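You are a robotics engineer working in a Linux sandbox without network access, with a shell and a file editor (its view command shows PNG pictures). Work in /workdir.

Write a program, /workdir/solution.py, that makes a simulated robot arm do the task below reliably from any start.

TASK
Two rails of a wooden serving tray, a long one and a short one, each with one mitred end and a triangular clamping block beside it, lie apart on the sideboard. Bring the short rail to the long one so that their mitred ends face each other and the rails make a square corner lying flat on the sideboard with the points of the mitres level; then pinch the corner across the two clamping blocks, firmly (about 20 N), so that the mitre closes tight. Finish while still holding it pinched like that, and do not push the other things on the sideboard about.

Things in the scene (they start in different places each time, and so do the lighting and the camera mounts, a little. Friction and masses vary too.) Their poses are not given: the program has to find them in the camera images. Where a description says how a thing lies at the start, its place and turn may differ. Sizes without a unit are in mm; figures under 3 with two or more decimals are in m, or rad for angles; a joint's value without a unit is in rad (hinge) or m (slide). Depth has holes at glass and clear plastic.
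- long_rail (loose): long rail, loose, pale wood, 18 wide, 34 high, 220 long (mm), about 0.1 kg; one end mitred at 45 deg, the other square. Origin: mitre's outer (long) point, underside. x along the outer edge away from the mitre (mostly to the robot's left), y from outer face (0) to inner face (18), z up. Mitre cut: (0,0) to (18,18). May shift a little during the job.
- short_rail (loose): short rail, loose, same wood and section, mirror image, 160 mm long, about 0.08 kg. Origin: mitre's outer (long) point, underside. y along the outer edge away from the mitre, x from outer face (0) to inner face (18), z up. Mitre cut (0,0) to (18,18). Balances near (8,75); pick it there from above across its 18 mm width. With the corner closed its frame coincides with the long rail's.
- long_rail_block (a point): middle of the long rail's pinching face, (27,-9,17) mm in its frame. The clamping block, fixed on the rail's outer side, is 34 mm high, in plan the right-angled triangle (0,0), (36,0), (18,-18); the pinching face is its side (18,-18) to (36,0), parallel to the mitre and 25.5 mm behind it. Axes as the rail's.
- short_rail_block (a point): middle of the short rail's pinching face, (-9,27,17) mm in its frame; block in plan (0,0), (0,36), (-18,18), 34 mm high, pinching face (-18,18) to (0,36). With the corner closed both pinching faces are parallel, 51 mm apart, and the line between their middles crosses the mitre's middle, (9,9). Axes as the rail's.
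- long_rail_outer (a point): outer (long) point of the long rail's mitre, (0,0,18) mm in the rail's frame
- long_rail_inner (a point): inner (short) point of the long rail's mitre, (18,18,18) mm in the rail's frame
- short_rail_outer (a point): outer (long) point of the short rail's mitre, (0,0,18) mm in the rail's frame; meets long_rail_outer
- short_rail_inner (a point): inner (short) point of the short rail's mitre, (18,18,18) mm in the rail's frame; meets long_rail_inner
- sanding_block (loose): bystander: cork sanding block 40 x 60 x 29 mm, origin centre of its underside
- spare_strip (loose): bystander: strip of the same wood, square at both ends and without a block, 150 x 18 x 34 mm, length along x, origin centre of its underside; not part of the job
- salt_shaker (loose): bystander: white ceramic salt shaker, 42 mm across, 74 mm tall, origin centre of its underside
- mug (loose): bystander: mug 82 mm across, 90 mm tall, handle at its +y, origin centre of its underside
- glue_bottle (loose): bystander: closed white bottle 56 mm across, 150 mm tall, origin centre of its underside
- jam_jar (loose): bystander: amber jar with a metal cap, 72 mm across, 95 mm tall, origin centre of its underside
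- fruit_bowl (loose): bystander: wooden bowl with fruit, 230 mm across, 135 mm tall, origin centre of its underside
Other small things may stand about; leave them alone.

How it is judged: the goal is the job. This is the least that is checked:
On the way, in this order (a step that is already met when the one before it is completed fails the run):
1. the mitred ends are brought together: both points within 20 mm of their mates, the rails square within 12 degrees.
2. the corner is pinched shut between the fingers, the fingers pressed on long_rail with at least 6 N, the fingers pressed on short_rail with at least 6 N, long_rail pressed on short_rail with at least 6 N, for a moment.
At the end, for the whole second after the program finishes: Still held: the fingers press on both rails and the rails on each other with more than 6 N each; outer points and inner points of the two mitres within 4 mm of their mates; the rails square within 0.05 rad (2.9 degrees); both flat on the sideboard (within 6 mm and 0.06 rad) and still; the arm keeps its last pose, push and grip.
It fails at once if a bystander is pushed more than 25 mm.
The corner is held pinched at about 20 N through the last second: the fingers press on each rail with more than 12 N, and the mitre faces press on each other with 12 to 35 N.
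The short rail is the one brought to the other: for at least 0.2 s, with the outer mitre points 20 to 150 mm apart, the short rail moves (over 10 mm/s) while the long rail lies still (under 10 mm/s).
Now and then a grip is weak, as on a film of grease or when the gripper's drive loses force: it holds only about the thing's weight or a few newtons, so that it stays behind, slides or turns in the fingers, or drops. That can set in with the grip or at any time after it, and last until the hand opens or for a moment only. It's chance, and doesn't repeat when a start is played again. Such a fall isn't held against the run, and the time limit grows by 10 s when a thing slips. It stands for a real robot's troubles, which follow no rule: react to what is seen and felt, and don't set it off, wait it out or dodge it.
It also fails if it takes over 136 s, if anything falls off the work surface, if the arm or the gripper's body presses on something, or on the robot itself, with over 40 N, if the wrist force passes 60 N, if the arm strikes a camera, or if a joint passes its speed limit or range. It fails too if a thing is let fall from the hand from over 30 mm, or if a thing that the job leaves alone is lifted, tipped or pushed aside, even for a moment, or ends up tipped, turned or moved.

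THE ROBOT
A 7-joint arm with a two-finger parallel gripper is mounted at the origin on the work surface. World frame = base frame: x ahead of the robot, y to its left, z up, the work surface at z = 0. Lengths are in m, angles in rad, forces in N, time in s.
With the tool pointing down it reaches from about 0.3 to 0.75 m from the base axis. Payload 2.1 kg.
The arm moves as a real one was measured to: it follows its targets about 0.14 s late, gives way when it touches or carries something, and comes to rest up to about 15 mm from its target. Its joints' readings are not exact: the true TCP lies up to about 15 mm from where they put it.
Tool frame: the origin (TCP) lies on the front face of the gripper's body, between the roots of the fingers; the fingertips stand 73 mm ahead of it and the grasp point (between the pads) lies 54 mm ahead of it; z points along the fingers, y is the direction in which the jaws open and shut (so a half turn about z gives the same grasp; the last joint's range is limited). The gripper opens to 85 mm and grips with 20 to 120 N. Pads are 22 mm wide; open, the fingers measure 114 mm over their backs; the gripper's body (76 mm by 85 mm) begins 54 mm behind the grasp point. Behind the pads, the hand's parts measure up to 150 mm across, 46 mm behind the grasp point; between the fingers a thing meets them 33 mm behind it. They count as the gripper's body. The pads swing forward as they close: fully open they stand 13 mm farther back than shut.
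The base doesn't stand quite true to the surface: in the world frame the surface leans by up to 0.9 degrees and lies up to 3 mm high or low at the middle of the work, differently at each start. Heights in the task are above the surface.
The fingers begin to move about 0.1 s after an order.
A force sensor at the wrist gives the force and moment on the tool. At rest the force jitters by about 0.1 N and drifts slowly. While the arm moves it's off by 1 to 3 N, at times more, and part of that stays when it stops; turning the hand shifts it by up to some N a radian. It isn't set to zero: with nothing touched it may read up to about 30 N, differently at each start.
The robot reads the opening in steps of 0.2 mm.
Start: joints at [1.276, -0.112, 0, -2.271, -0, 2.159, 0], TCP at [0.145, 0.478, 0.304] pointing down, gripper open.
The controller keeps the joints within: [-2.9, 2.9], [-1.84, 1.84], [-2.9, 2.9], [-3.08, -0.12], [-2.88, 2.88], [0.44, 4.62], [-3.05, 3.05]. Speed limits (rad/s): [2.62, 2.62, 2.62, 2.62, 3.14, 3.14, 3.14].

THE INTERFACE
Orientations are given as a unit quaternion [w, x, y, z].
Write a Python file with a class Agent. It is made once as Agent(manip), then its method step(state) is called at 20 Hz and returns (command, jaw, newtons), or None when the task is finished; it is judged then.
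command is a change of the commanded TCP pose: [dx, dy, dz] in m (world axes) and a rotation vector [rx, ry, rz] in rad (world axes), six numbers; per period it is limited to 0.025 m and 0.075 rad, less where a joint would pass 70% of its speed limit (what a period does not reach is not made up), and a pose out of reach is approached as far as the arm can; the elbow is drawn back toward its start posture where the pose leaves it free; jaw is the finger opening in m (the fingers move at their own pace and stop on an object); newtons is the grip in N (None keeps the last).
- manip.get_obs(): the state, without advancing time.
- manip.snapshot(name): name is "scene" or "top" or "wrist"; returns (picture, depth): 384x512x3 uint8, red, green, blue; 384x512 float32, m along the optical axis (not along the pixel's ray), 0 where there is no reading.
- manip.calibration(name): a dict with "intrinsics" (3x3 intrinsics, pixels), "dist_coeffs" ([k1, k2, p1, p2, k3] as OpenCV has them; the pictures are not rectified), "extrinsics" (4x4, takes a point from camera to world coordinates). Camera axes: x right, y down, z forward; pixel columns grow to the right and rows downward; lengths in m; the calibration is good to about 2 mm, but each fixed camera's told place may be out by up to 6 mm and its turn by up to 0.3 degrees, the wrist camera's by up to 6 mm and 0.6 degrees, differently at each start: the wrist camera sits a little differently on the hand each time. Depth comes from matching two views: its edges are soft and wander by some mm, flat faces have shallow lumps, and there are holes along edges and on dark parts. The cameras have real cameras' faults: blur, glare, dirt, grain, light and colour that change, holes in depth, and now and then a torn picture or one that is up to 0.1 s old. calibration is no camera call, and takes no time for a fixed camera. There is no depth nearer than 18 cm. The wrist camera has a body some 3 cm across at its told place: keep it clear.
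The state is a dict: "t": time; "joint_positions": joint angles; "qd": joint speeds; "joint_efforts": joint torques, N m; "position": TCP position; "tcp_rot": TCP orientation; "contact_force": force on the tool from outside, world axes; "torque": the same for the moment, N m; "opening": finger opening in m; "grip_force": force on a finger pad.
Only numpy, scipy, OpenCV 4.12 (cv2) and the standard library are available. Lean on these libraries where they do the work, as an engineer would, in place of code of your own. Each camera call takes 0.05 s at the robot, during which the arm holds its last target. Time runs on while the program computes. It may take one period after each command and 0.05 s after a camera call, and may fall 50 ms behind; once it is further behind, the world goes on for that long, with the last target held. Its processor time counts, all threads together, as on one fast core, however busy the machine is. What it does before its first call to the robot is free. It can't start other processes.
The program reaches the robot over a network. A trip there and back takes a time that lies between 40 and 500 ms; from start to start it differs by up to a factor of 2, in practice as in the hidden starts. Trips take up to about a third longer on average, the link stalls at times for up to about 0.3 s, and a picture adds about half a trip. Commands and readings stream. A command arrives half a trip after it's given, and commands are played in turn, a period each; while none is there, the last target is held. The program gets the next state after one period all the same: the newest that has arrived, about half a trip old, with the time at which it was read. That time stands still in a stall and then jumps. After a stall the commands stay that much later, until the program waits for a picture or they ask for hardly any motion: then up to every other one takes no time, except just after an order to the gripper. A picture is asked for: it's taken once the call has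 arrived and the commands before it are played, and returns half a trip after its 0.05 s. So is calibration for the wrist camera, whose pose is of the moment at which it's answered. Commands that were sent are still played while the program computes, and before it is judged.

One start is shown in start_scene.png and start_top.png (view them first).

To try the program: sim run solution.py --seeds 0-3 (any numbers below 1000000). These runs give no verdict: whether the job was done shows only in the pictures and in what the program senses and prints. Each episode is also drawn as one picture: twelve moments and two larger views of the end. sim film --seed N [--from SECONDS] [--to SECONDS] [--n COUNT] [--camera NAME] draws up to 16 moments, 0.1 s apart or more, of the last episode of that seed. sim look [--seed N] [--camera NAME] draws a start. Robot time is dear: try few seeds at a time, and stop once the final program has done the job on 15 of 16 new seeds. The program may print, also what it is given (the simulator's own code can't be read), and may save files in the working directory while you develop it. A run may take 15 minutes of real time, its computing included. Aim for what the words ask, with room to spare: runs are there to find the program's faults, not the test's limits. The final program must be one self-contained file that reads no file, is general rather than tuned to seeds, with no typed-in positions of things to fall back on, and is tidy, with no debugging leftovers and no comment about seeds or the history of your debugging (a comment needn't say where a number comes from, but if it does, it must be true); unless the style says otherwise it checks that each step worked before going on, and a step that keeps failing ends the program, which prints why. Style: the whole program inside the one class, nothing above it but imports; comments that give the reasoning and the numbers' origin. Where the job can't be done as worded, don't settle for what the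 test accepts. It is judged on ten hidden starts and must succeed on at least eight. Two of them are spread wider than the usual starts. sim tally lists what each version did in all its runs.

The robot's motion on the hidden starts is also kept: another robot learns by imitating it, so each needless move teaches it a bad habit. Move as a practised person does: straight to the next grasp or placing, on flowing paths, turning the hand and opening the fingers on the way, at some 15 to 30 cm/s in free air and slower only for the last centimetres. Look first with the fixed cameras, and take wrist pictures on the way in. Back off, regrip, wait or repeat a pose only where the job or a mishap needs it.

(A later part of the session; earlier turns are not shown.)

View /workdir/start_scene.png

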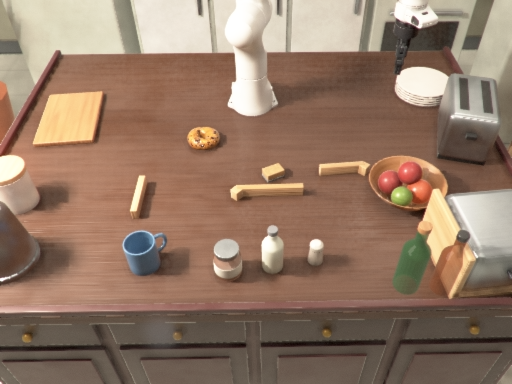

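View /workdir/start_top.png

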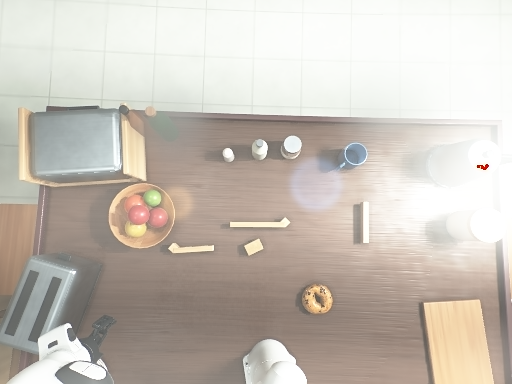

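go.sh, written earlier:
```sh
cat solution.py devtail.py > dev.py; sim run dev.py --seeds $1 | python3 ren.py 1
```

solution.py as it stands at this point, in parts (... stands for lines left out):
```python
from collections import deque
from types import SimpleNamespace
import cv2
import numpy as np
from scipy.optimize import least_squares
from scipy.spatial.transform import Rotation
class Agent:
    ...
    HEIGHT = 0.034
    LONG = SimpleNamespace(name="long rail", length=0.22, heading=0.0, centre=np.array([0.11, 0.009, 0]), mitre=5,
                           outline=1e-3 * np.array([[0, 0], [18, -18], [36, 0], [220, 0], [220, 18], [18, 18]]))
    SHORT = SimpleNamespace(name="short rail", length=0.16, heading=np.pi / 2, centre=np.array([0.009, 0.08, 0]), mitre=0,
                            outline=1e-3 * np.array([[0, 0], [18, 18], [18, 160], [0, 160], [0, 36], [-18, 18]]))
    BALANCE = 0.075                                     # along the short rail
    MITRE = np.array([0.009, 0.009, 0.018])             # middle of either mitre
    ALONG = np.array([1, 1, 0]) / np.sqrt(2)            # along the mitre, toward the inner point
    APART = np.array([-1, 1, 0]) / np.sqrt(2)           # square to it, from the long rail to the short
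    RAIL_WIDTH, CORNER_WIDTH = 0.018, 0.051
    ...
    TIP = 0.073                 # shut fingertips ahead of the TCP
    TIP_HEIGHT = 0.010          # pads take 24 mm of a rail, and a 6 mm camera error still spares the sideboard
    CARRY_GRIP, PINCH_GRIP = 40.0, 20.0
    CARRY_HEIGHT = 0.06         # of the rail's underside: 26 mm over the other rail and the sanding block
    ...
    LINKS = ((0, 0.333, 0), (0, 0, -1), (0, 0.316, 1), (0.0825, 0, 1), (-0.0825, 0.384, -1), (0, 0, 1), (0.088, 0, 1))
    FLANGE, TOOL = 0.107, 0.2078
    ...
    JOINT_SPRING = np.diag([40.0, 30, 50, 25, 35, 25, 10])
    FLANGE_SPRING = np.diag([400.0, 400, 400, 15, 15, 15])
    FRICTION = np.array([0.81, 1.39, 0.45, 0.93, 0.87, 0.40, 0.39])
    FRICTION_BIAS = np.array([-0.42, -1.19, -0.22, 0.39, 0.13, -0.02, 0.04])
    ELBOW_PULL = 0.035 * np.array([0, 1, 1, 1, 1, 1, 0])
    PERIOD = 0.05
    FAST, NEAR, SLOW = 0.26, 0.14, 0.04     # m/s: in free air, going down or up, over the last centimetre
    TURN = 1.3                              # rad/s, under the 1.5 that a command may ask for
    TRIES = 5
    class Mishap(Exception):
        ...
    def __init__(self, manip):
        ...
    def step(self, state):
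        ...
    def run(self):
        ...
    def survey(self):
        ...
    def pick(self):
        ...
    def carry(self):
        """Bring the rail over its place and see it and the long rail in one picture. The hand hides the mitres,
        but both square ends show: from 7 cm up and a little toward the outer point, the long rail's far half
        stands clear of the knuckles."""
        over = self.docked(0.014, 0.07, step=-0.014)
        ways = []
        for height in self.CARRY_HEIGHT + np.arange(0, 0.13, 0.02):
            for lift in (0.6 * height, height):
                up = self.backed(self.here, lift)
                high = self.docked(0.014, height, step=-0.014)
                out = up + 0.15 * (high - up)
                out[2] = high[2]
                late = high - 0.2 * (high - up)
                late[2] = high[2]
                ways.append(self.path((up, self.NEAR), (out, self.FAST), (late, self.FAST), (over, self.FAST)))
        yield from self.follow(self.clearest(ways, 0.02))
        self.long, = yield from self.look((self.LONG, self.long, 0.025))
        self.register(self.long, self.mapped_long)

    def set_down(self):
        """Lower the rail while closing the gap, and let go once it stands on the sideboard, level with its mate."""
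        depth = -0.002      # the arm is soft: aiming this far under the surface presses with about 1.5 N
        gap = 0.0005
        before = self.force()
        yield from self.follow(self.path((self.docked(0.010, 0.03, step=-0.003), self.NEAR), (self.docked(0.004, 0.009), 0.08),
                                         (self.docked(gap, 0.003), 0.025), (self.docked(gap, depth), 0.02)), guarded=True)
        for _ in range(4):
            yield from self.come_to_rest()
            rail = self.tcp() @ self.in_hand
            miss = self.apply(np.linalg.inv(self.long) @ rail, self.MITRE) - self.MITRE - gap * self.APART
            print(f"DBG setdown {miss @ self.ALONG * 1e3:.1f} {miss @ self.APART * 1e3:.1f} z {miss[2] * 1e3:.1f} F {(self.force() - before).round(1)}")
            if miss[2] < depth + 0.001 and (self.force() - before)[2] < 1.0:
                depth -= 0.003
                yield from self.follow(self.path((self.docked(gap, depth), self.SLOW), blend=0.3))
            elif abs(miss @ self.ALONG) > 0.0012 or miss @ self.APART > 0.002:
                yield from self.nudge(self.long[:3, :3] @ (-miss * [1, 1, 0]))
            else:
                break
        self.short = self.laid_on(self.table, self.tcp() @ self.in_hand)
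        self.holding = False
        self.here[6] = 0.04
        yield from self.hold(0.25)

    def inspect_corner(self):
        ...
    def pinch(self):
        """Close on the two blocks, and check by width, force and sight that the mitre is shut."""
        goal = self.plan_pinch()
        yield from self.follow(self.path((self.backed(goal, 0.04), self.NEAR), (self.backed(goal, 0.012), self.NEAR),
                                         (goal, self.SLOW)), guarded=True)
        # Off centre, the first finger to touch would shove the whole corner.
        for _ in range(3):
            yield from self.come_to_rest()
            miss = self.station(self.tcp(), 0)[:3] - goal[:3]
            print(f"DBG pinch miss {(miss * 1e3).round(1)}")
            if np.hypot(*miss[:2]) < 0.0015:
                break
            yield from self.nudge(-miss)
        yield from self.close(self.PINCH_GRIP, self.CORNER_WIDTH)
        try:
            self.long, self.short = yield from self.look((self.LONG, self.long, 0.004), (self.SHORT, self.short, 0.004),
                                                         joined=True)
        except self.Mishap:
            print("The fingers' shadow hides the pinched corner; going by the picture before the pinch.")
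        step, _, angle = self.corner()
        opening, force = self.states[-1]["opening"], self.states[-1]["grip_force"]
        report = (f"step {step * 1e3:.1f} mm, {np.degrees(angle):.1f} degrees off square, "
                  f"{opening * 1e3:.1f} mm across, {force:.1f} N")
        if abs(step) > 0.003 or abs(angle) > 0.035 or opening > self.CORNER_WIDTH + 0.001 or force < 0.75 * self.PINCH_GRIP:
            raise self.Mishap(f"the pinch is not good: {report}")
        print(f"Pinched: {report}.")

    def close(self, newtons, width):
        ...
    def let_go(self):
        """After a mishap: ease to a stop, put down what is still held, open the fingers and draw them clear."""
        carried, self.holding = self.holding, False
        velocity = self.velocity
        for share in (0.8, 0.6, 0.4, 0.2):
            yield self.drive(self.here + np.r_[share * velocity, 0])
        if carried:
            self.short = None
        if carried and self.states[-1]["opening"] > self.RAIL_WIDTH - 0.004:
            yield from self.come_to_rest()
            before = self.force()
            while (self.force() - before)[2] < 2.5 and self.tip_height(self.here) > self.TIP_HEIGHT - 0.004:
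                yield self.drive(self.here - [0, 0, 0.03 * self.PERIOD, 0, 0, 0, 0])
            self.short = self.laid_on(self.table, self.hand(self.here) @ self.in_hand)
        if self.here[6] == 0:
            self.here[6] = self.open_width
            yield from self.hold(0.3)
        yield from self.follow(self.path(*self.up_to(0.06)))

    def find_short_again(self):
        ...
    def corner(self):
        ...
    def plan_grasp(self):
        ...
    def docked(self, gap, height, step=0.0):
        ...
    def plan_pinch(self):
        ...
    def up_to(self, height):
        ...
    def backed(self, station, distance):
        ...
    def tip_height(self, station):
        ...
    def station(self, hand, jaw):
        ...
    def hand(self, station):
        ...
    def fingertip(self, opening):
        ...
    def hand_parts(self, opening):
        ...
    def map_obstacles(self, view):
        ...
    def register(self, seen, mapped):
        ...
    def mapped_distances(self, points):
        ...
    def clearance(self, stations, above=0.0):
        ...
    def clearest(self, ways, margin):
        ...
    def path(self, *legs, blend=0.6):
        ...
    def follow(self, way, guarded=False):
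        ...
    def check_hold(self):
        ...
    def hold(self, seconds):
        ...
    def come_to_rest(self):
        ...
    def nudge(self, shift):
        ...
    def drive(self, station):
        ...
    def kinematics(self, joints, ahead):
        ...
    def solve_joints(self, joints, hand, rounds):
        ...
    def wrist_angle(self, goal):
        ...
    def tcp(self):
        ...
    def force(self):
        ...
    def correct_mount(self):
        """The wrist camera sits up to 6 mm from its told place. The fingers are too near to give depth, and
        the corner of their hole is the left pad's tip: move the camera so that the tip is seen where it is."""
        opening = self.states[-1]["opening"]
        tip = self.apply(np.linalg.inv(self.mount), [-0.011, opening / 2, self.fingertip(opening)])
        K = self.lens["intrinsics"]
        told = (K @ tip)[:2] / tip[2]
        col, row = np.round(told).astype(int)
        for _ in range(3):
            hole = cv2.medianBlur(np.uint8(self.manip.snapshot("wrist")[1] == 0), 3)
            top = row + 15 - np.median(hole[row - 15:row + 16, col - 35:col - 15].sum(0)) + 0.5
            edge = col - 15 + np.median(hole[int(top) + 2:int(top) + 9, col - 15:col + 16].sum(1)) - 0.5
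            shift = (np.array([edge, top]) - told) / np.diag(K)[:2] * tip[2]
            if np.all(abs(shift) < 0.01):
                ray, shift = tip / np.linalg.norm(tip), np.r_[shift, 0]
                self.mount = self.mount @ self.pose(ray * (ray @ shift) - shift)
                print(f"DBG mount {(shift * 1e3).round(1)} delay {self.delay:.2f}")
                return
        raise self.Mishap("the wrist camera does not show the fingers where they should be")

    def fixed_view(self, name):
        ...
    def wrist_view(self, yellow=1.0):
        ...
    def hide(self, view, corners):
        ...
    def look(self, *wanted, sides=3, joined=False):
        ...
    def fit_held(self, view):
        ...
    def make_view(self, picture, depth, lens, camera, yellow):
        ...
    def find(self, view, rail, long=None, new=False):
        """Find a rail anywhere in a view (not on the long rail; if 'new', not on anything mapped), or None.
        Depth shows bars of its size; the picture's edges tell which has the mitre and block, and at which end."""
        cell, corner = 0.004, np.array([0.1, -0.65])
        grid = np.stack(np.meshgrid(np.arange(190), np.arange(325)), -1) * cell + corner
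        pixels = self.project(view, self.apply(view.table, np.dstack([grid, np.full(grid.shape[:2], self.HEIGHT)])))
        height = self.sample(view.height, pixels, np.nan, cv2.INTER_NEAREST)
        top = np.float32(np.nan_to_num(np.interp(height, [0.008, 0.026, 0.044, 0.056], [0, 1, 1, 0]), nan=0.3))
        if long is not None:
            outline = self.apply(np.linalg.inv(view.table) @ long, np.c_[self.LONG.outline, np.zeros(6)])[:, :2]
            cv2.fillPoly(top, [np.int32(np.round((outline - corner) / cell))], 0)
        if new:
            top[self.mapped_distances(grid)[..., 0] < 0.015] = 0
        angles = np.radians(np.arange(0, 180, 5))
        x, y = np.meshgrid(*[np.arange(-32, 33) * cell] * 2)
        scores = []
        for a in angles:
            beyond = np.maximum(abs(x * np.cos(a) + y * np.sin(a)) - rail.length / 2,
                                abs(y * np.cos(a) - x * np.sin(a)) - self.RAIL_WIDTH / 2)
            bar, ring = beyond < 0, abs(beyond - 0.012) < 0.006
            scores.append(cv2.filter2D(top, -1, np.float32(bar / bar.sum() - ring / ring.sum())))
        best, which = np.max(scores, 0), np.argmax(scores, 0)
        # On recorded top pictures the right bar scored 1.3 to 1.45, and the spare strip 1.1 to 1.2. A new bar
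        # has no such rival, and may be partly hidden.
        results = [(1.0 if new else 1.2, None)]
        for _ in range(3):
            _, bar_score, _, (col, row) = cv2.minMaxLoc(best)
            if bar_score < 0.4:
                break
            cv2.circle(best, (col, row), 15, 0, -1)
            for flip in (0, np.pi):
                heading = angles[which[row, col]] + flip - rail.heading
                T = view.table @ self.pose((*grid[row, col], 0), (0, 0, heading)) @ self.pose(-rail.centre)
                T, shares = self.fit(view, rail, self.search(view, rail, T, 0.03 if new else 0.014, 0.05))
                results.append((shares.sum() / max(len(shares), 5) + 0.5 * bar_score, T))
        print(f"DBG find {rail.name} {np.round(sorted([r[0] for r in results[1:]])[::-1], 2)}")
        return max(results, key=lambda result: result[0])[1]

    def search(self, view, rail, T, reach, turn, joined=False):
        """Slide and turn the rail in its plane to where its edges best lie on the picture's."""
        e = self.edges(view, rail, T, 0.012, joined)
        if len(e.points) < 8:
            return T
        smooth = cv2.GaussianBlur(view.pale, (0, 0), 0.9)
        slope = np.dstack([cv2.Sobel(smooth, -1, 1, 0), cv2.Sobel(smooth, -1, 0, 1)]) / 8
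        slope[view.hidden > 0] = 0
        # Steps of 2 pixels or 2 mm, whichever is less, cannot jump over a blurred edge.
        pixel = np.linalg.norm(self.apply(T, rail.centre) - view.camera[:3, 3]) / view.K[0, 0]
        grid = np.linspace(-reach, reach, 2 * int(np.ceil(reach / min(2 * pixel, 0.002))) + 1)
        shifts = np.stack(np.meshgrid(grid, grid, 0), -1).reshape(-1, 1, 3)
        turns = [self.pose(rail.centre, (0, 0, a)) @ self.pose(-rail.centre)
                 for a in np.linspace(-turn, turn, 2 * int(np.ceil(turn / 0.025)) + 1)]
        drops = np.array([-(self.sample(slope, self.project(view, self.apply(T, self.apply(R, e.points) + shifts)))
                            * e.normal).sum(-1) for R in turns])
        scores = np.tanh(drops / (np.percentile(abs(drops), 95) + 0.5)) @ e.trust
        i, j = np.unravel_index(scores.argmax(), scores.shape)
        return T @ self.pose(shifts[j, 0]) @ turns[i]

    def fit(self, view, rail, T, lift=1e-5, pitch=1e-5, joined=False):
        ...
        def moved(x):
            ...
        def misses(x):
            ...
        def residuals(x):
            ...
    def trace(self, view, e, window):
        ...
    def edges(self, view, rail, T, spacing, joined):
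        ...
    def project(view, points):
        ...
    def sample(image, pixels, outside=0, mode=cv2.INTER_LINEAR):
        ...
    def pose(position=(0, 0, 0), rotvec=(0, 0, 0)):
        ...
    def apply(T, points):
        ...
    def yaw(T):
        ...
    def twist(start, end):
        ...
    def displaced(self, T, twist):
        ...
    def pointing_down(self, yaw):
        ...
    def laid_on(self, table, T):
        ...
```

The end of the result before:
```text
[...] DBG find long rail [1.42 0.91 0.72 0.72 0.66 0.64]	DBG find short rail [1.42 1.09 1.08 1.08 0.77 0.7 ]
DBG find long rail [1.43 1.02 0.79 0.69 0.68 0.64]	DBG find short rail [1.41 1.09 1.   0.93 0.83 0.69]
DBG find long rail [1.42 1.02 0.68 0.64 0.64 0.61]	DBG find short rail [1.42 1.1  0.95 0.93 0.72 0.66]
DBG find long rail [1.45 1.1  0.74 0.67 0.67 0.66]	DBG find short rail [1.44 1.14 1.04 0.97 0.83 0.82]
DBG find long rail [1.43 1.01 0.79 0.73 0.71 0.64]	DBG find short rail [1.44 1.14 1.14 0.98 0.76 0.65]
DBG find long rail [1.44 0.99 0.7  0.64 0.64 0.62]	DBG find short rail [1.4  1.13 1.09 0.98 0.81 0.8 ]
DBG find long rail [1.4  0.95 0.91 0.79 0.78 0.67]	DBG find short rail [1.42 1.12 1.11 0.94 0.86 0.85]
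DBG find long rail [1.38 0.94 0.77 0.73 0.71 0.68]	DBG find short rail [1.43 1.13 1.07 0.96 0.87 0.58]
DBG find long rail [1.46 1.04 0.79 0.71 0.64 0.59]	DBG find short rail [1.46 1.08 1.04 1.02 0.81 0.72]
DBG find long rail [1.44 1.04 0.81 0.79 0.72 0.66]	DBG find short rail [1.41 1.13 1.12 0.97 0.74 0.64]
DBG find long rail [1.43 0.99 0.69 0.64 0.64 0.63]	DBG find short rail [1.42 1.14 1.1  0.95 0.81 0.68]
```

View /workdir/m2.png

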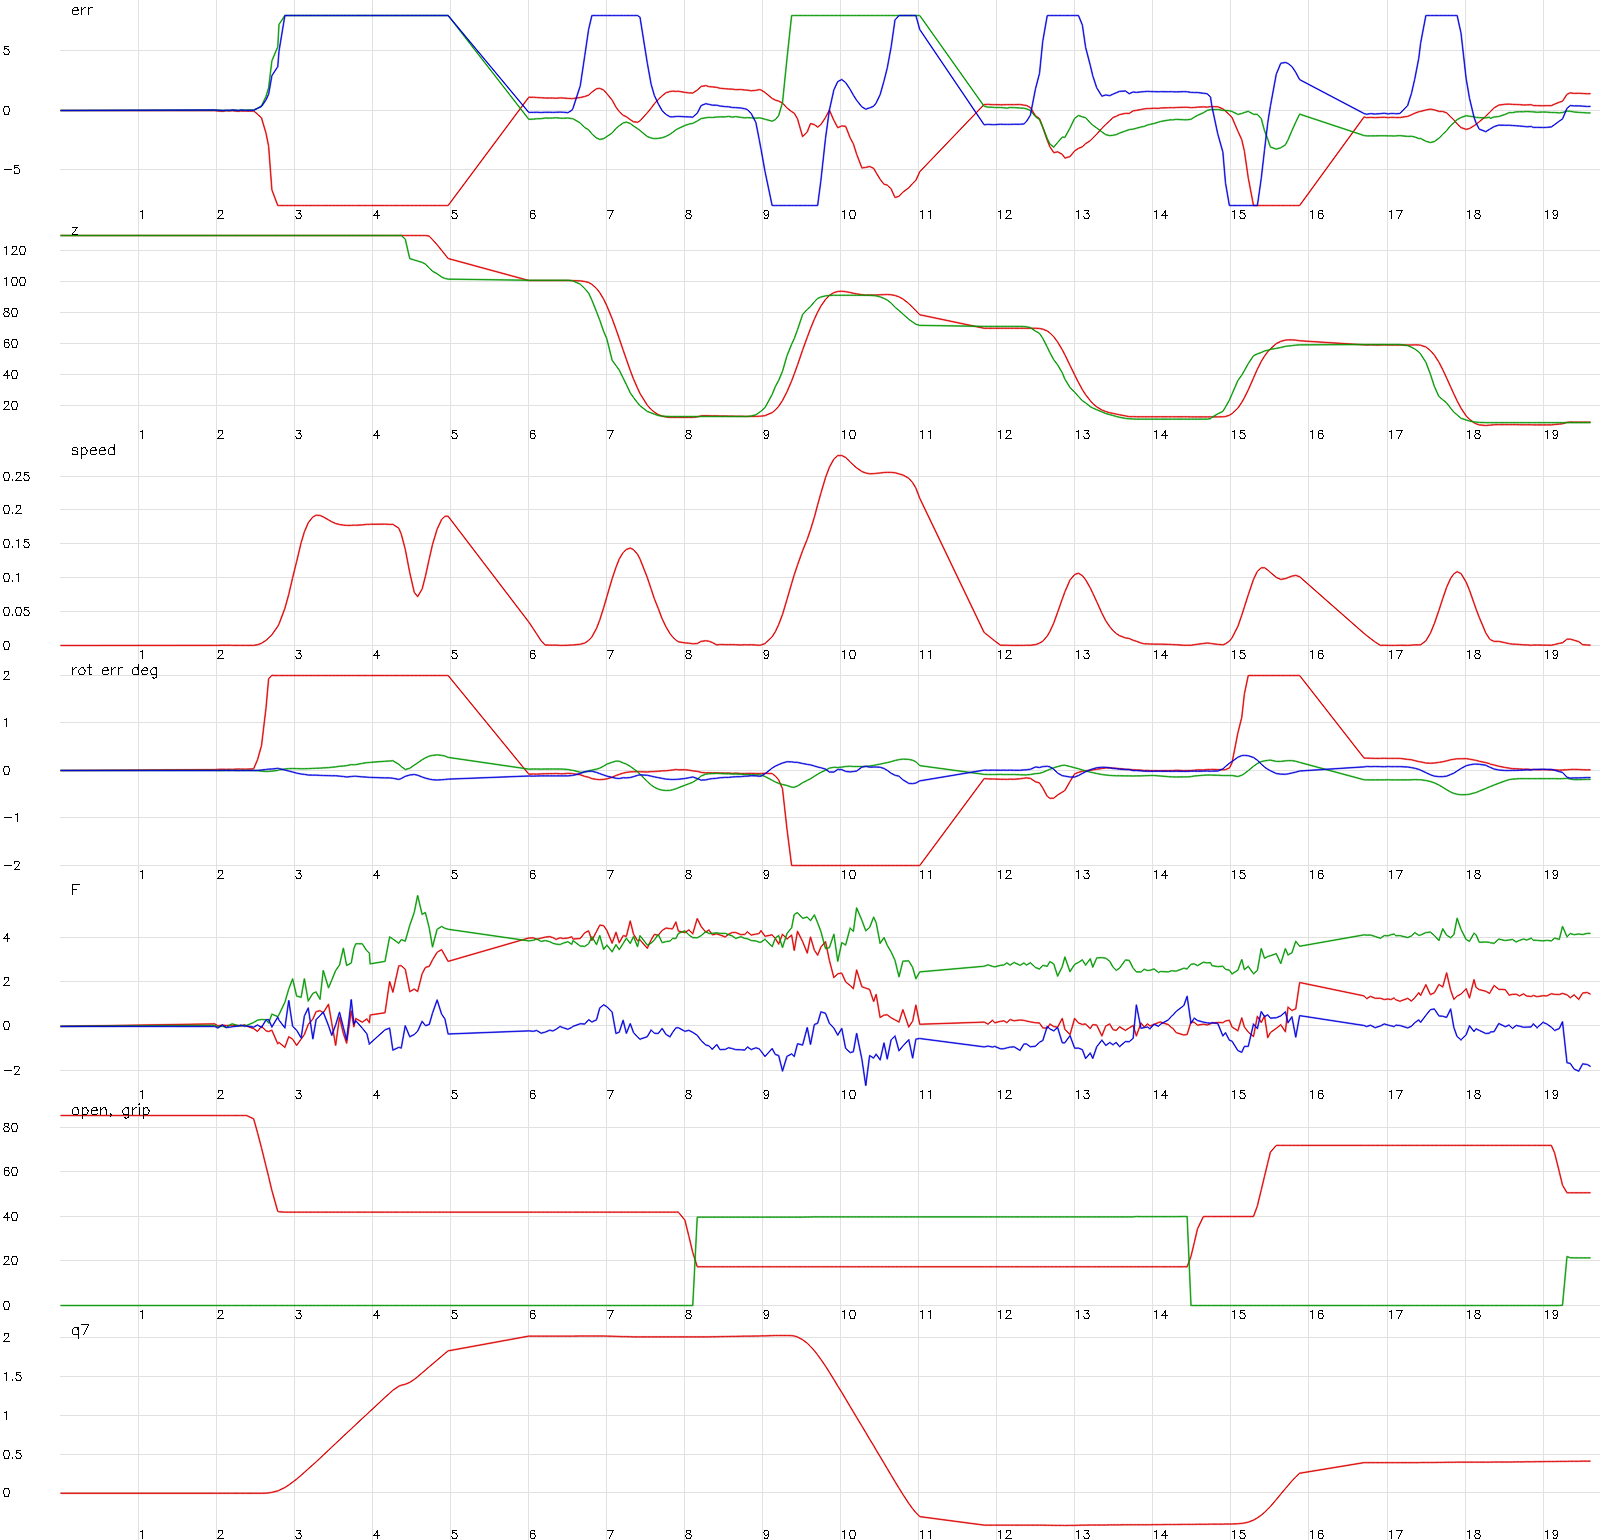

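```bash
cd /workdir; cat > ed.py <<'E'
class Ed:
    def __enter__(s): s.s=open('solution.py').read(); return s
    def __call__(s,a,b):
        assert a in s.s,a
        s.s=s.s.replace(a,b)
    def between(s,a,b,new):
        i=s.s.index(a);j=s.s.index(b,i);s.s=s.s[:i]+new+s.s[j:]
    def __exit__(s,e,*a):
        if e is None: open('solution.py','w').write(s.s)
E
python3 - <<'E'
from ed import Ed
with Ed() as r:
    r.between("        # On recorded top pictures the right bar","        for _ in range(3):\n            _, bar_score","        results = [(0, None)] * 2\n")
    r.between('        print(f"DBG find',"    def search(",'''        # On recorded pictures the right pose scored 1.15 to 1.45, well ahead of the next, while the spare strip
        # scored up to 1.2, much the same either way round. A new bar has no such rival and may be partly hidden.
        (score, T), (runner_up, _) = sorted(results, key=lambda result: -result[0])[:2]
        print(f"DBG find {rail.name} {score:.2f} {runner_up:.2f}")
        return T if score + min(score - runner_up, 0.3) > (1.1 if new else 1.35) else None

''')
    r("self.clearest(ways, 0.02))","self.clearest(ways, 0.016))")
    r("""        yield from self.close(self.PINCH_GRIP, self.CORNER_WIDTH)
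""","""        before = self.force()
        yield from self.close(self.PINCH_GRIP, self.CORNER_WIDTH)
        # Taking up the grip lifts the corner by about a millimetre; a couple of newtons seat it again.
        yield from self.follow(self.path((self.here - [0, 0, 0.004, 0, 0, 0, 0], self.SLOW), blend=0.3))
""")
    r("""        step, _, angle = self.corner()
""","""        step, _, angle = self.corner()
        print(f"DBG press {(self.force() - before).round(1)} {(self.states[-1]['contact_force'] - before).round(1)}")
""")
E
bash go.sh 5,2,13,15
```

```text
seed 5: ran (20.32 s, 0.78 s of it while the program computed)
  peaks (forces smoothed over 0.04 s; joint_speed as a share of its limit): {'wrist_N': 5.14, 'joint_speed': 0.35}
  printed:
    1799215924.340
    DBG mount [ 1.9 -4.   0. ] delay 0.45
    DBG find long rail 1.46 1.03
    DBG find short rail 1.42 1.12
    DBG grasp room 65.1 (straight 65.1) [0.335, 0.341, 0.01, -1.185, 0.013, 0.002, 0.042]
    DBG way 0 [-59.8]
    DBG look t=4.8 [[1.0, 1.0, 1.0, 1.0, 1.0, 1.0]]
    DBG grasp room 65.2 (straight 65.2) [0.332, 0.349, 0.015, -1.175, 0.024, -0.006, 0.042]
    DBG way 0 [-0.6]
    DBG held sunk -0.0 pitch 0.036 grip pt [-0.9  1.9 49.4] yaw -0.0047
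    DBG look t=10.6 [[0.89, 1.0, 1.0], [1.0, 1.0, 1.0]]
    DBG setdown -0.3 -0.2 z 0.1 F [-1.1  0.4  1.7]
    DBG pinch room 70.7 [ 0.597 -0.123  0.006 -1.128  0.016 -0.01   0.072]
    DBG look t=15.3 [[1.0, 1.0, 1.0, 1.0, 1.0], [0.97, 1.0, 1.0, 1.0, 1.0]]
    Set down: step 1.9 mm, gap -0.1 mm, -0.1 degrees off square.
    DBG pinch room 70.1 [ 0.598 -0.122  0.006 -1.123  0.015 -0.012  0.072]
    DBG pinch miss [ 0.2  0.1 -1.4]
    DBG look t=18.8 [[1.0, 1.0, 1.0], [0.94, 1.0, 1.0, 0.79]]
    DBG press [-1.   0.2  2.8] [-1.6  0.4  4.1]
    Pinched: step 1.4 mm, 0.1 degrees off square, 50.5 mm across, 23.0 N.
seed 2: ran (23.12 s, 0.94 s of it while the program computed)
  peaks (forces smoothed over 0.04 s; joint_speed as a share of its limit): {'wrist_N': 10.4, 'joint_speed': 0.47}
  printed:
    1799215924.707
    DBG mount [1.2 4.2 0. ] delay 0.46
    DBG find long rail 1.44 1.02
    DBG find short rail 1.44 1.10
    DBG grasp room 10.8 (straight 0.0) [0.466, 0.352, 0.022, -2.905, 0.38, 0.085, 0.038]
    DBG way 0 [-40.8]
    DBG look t=6.5 [[1.0, 1.0, 1.0, 1.0, 0.67, 1.0]]
    DBG grasp room 12.0 (straight 0.0) [0.448, 0.36, 0.02, -2.898, 0.381, 0.08, 0.038]
    DBG way 0 [-2.6]
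    DBG held sunk 0.1 pitch 0.001 grip pt [-10.3   1.6  57.6] yaw -0.0030
    DBG look t=12.6 [[0.93, 1.0, 1.0], [1.0, 1.0, 1.0]]
    DBG setdown -0.4 -0.6 z 1.2 F [-0.4  1.1  1.8]
    DBG pinch room 134.8 [ 0.519 -0.178  0.005 -1.254  0.015 -0.014  0.072]
    DBG look t=17.3 [[0.5, 1.0, 1.0, 1.0, 1.0], [1.0, 1.0, 1.0, 1.0, 1.0]]
    Set down: step 1.2 mm, gap -0.6 mm, -0.1 degrees off square.
    DBG pinch room 134.8 [ 0.519 -0.178  0.004 -1.255  0.012 -0.018  0.072]
    DBG pinch miss [ 0.2 -0.2 -0.7]
    DBG look t=21.6 [[1.0, 1.0, 0.97], [0.93, 1.0, 0.99, 1.0]]
    DBG press [-0.6 -0.1  1.3] [-1.7  0.4  4.5]
    Pinched: step -0.2 mm, 0.1 degrees off square, 50.5 mm across, 23.1 N.
seed 13: ran (36.64 s, 1.52 s of it while the program computed)
  peaks (forces smoothed over 0.04 s; joint_speed as a share of its limit): {'wrist_N': 15.11, 'joint_speed': 0.43}
  printed:
    1799215924.370
    DBG mount [2.7 2.  0. ] delay 0.52
    DBG find long rail 1.43 1.03
    DBG find short rail 1.19 1.18
    DBG find long rail 1.43 1.08
    DBG find short rail 1.29 1.13
    DBG grasp room 8.4 (straight 0.0) [0.393, 0.409, 0.019, 1.316, -0.069, -0.287, 0.037]
    DBG way 0 [-37.2]
    DBG look t=5.9 [[1.0, 1.0, 1.0, 1.0, 0.83, 1.0]]
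    DBG grasp room 0.0 (straight 0.0) [0.377, 0.41, 0.019, 1.328, 0.008, 0.013, 0.042]
    DBG way 7 [16.  16.  16.  16.  15.9 14.6  7.8 -1.1]
    DBG held sunk 2.2 pitch -0.012 grip pt [-3.8  1.  59.7] yaw -0.0039
    DBG look t=13.5 [[1.0, 1.0, 1.0], [1.0, 1.0, 1.0]]
    DBG setdown 0.4 0.4 z -2.0 F [-0.7  0.4  2.5]
    DBG pinch room 115.8 [ 0.592 -0.187  0.014 -1.275  0.014 -0.004  0.072]
    DBG look t=18.4 [[1.0, 1.0, 1.0, 1.0, 1.0], [1.0, 1.0, 1.0, 1.0, 1.0]]
    Set down: step 2.5 mm, gap -0.6 mm, -0.3 degrees off square.
    DBG grasp room 43.2 (straight 43.2) [0.534, -0.15, 0.016, -0.494, 0.012, -0.006, 0.042]
    DBG way 0 [-13.3]
    DBG look t=20.8 [[0.0, 1.0, 1.0, 1.0, 1.0, 1.0]]
    DBG grasp room 45.4 (straight 45.4) [0.532, -0.151, 0.016, -0.488, 0.012, 0.001, 0.042]
    DBG way 0 [-0.1]
    DBG held sunk 1.5 pitch 0.021 grip pt [ 0.3  1.5 47.3] yaw -0.0076
    DBG look t=25.5 [[1.0, 1.0, 1.0], [1.0, 1.0, 1.0]]
    DBG setdown -0.0 -0.5 z 0.4 F [-0.4 -0.4  2.1]
    DBG pinch room 115.8 [ 0.593 -0.189  0.011 -1.26   0.011  0.002  0.072]
    DBG look t=30.9 [[1.0, 1.0, 1.0, 0.98], [1.0, 1.0, 1.0, 1.0, 1.0]]
    Set down: step 1.5 mm, gap -0.0 mm, 0.1 degrees off square.
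    DBG pinch room 111.6 [ 0.595 -0.187  0.012 -1.262  0.011 -0.006  0.072]
    DBG pinch miss [ 0.1 -0.2 -1.2]
    DBG look t=35.0 [[1.0, 1.0, 0.95], [1.0, 1.0, 1.0, 1.0]]
    DBG press [-0.7  0.4  0.2] [-1.9  0.6  4.1]
    Pinched: step 0.5 mm, 0.1 degrees off square, 50.5 mm across, 23.1 N.
seed 15: ran (34.77 s, 1.08 s of it while the program computed)
  peaks (forces smoothed over 0.04 s; joint_speed as a share of its limit): {'wrist_N': 8.09, 'joint_speed': 0.47}
  printed:
    1799215924.304
    DBG mount [-5.6  1.9  0. ] delay 0.50
    DBG find long rail 1.42 0.88
    DBG find short rail 1.45 1.14
    DBG grasp room 10.9 (straight 0.0) [0.473, 0.331, 0.017, -2.982, 0.389, 0.061, 0.038]
    DBG way 0 [-41.1]
    DBG look t=6.6 [[1.0, 1.0, 1.0, 1.0, 0.67, 1.0]]
    DBG grasp room 11.9 (straight 0.0) [0.475, 0.339, 0.021, -2.975, 0.395, 0.062, 0.038]
    DBG way 0 [-3.]
    DBG held sunk 0.5 pitch 0.008 grip pt [-0.1  3.  55.4] yaw -0.0014
    DBG look t=12.9 [[0.73, 1.0, 1.0], [1.0, 1.0, 1.0]]
    DBG setdown -0.3 -1.2 z 2.5 F [0.  1.  1.8]
    DBG pinch room 64.7 [ 0.577 -0.243  0.006 -1.022  0.004 -0.02   0.072]
    DBG look t=17.8 [[1.0, 0.59, 1.0, 1.0, 0.97], [1.0, 1.0, 1.0, 1.0, 0.98]]
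    Set down: step 5.1 mm, gap 1.7 mm, -2.0 degrees off square.
    DBG grasp room 42.0 (straight 42.0) [0.514, -0.219, 0.008, -0.236, 0.001, -0.015, 0.042]
    DBG way 0 [-10.8]
    DBG look t=20.0 [[0.82, 1.0, 1.0, 1.0, 1.0, 1.0]]
    DBG grasp room 41.6 (straight 41.6) [0.514, -0.221, 0.009, -0.235, 0.004, -0.02, 0.042]
    DBG way 0 [-0.1]
    DBG held sunk 4.2 pitch -0.006 grip pt [-1.8  1.1 44.9] yaw -0.0055
    DBG look t=24.4 [[1.0, 1.0, 1.0], [1.0, 1.0, 0.98]]
    DBG setdown -0.7 -0.1 z 4.1 F [-0.6  0.6  2. ]
    DBG pinch room 61.8 [ 0.586 -0.243  0.007 -0.974  0.005 -0.021  0.072]
    DBG look t=29.3 [[0.96, 0.76, 1.0, 1.0, 0.98], [1.0, 1.0, 1.0, 1.0, 1.0]]
    Set down: step 0.5 mm, gap 0.3 mm, -0.4 degrees off square.
    DBG pinch room 60.1 [ 0.588 -0.241  0.006 -0.969  0.001 -0.016  0.072]
    DBG pinch miss [ 0.4  0.4 -1.2]
    DBG look t=33.2 [[0.68, 1.0, 0.97], [1.0, 1.0, 1.0, 0.43]]
    DBG press [-0.1  0.   0.3] [-0.8  0.4  3.3]
    Pinched: step 0.4 mm, 0.1 degrees off square, 50.5 mm across, 23.4 N.
seed 2 drawn, picture: /workdir/pics/film_30_2.png
seed 5 drawn, picture: /workdir/pics/film_30_5.png
seed 13 drawn, picture: /workdir/pics/film_30_13.png
seed 15 drawn, picture: /workdir/pics/film_30_15.png
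4 run
```

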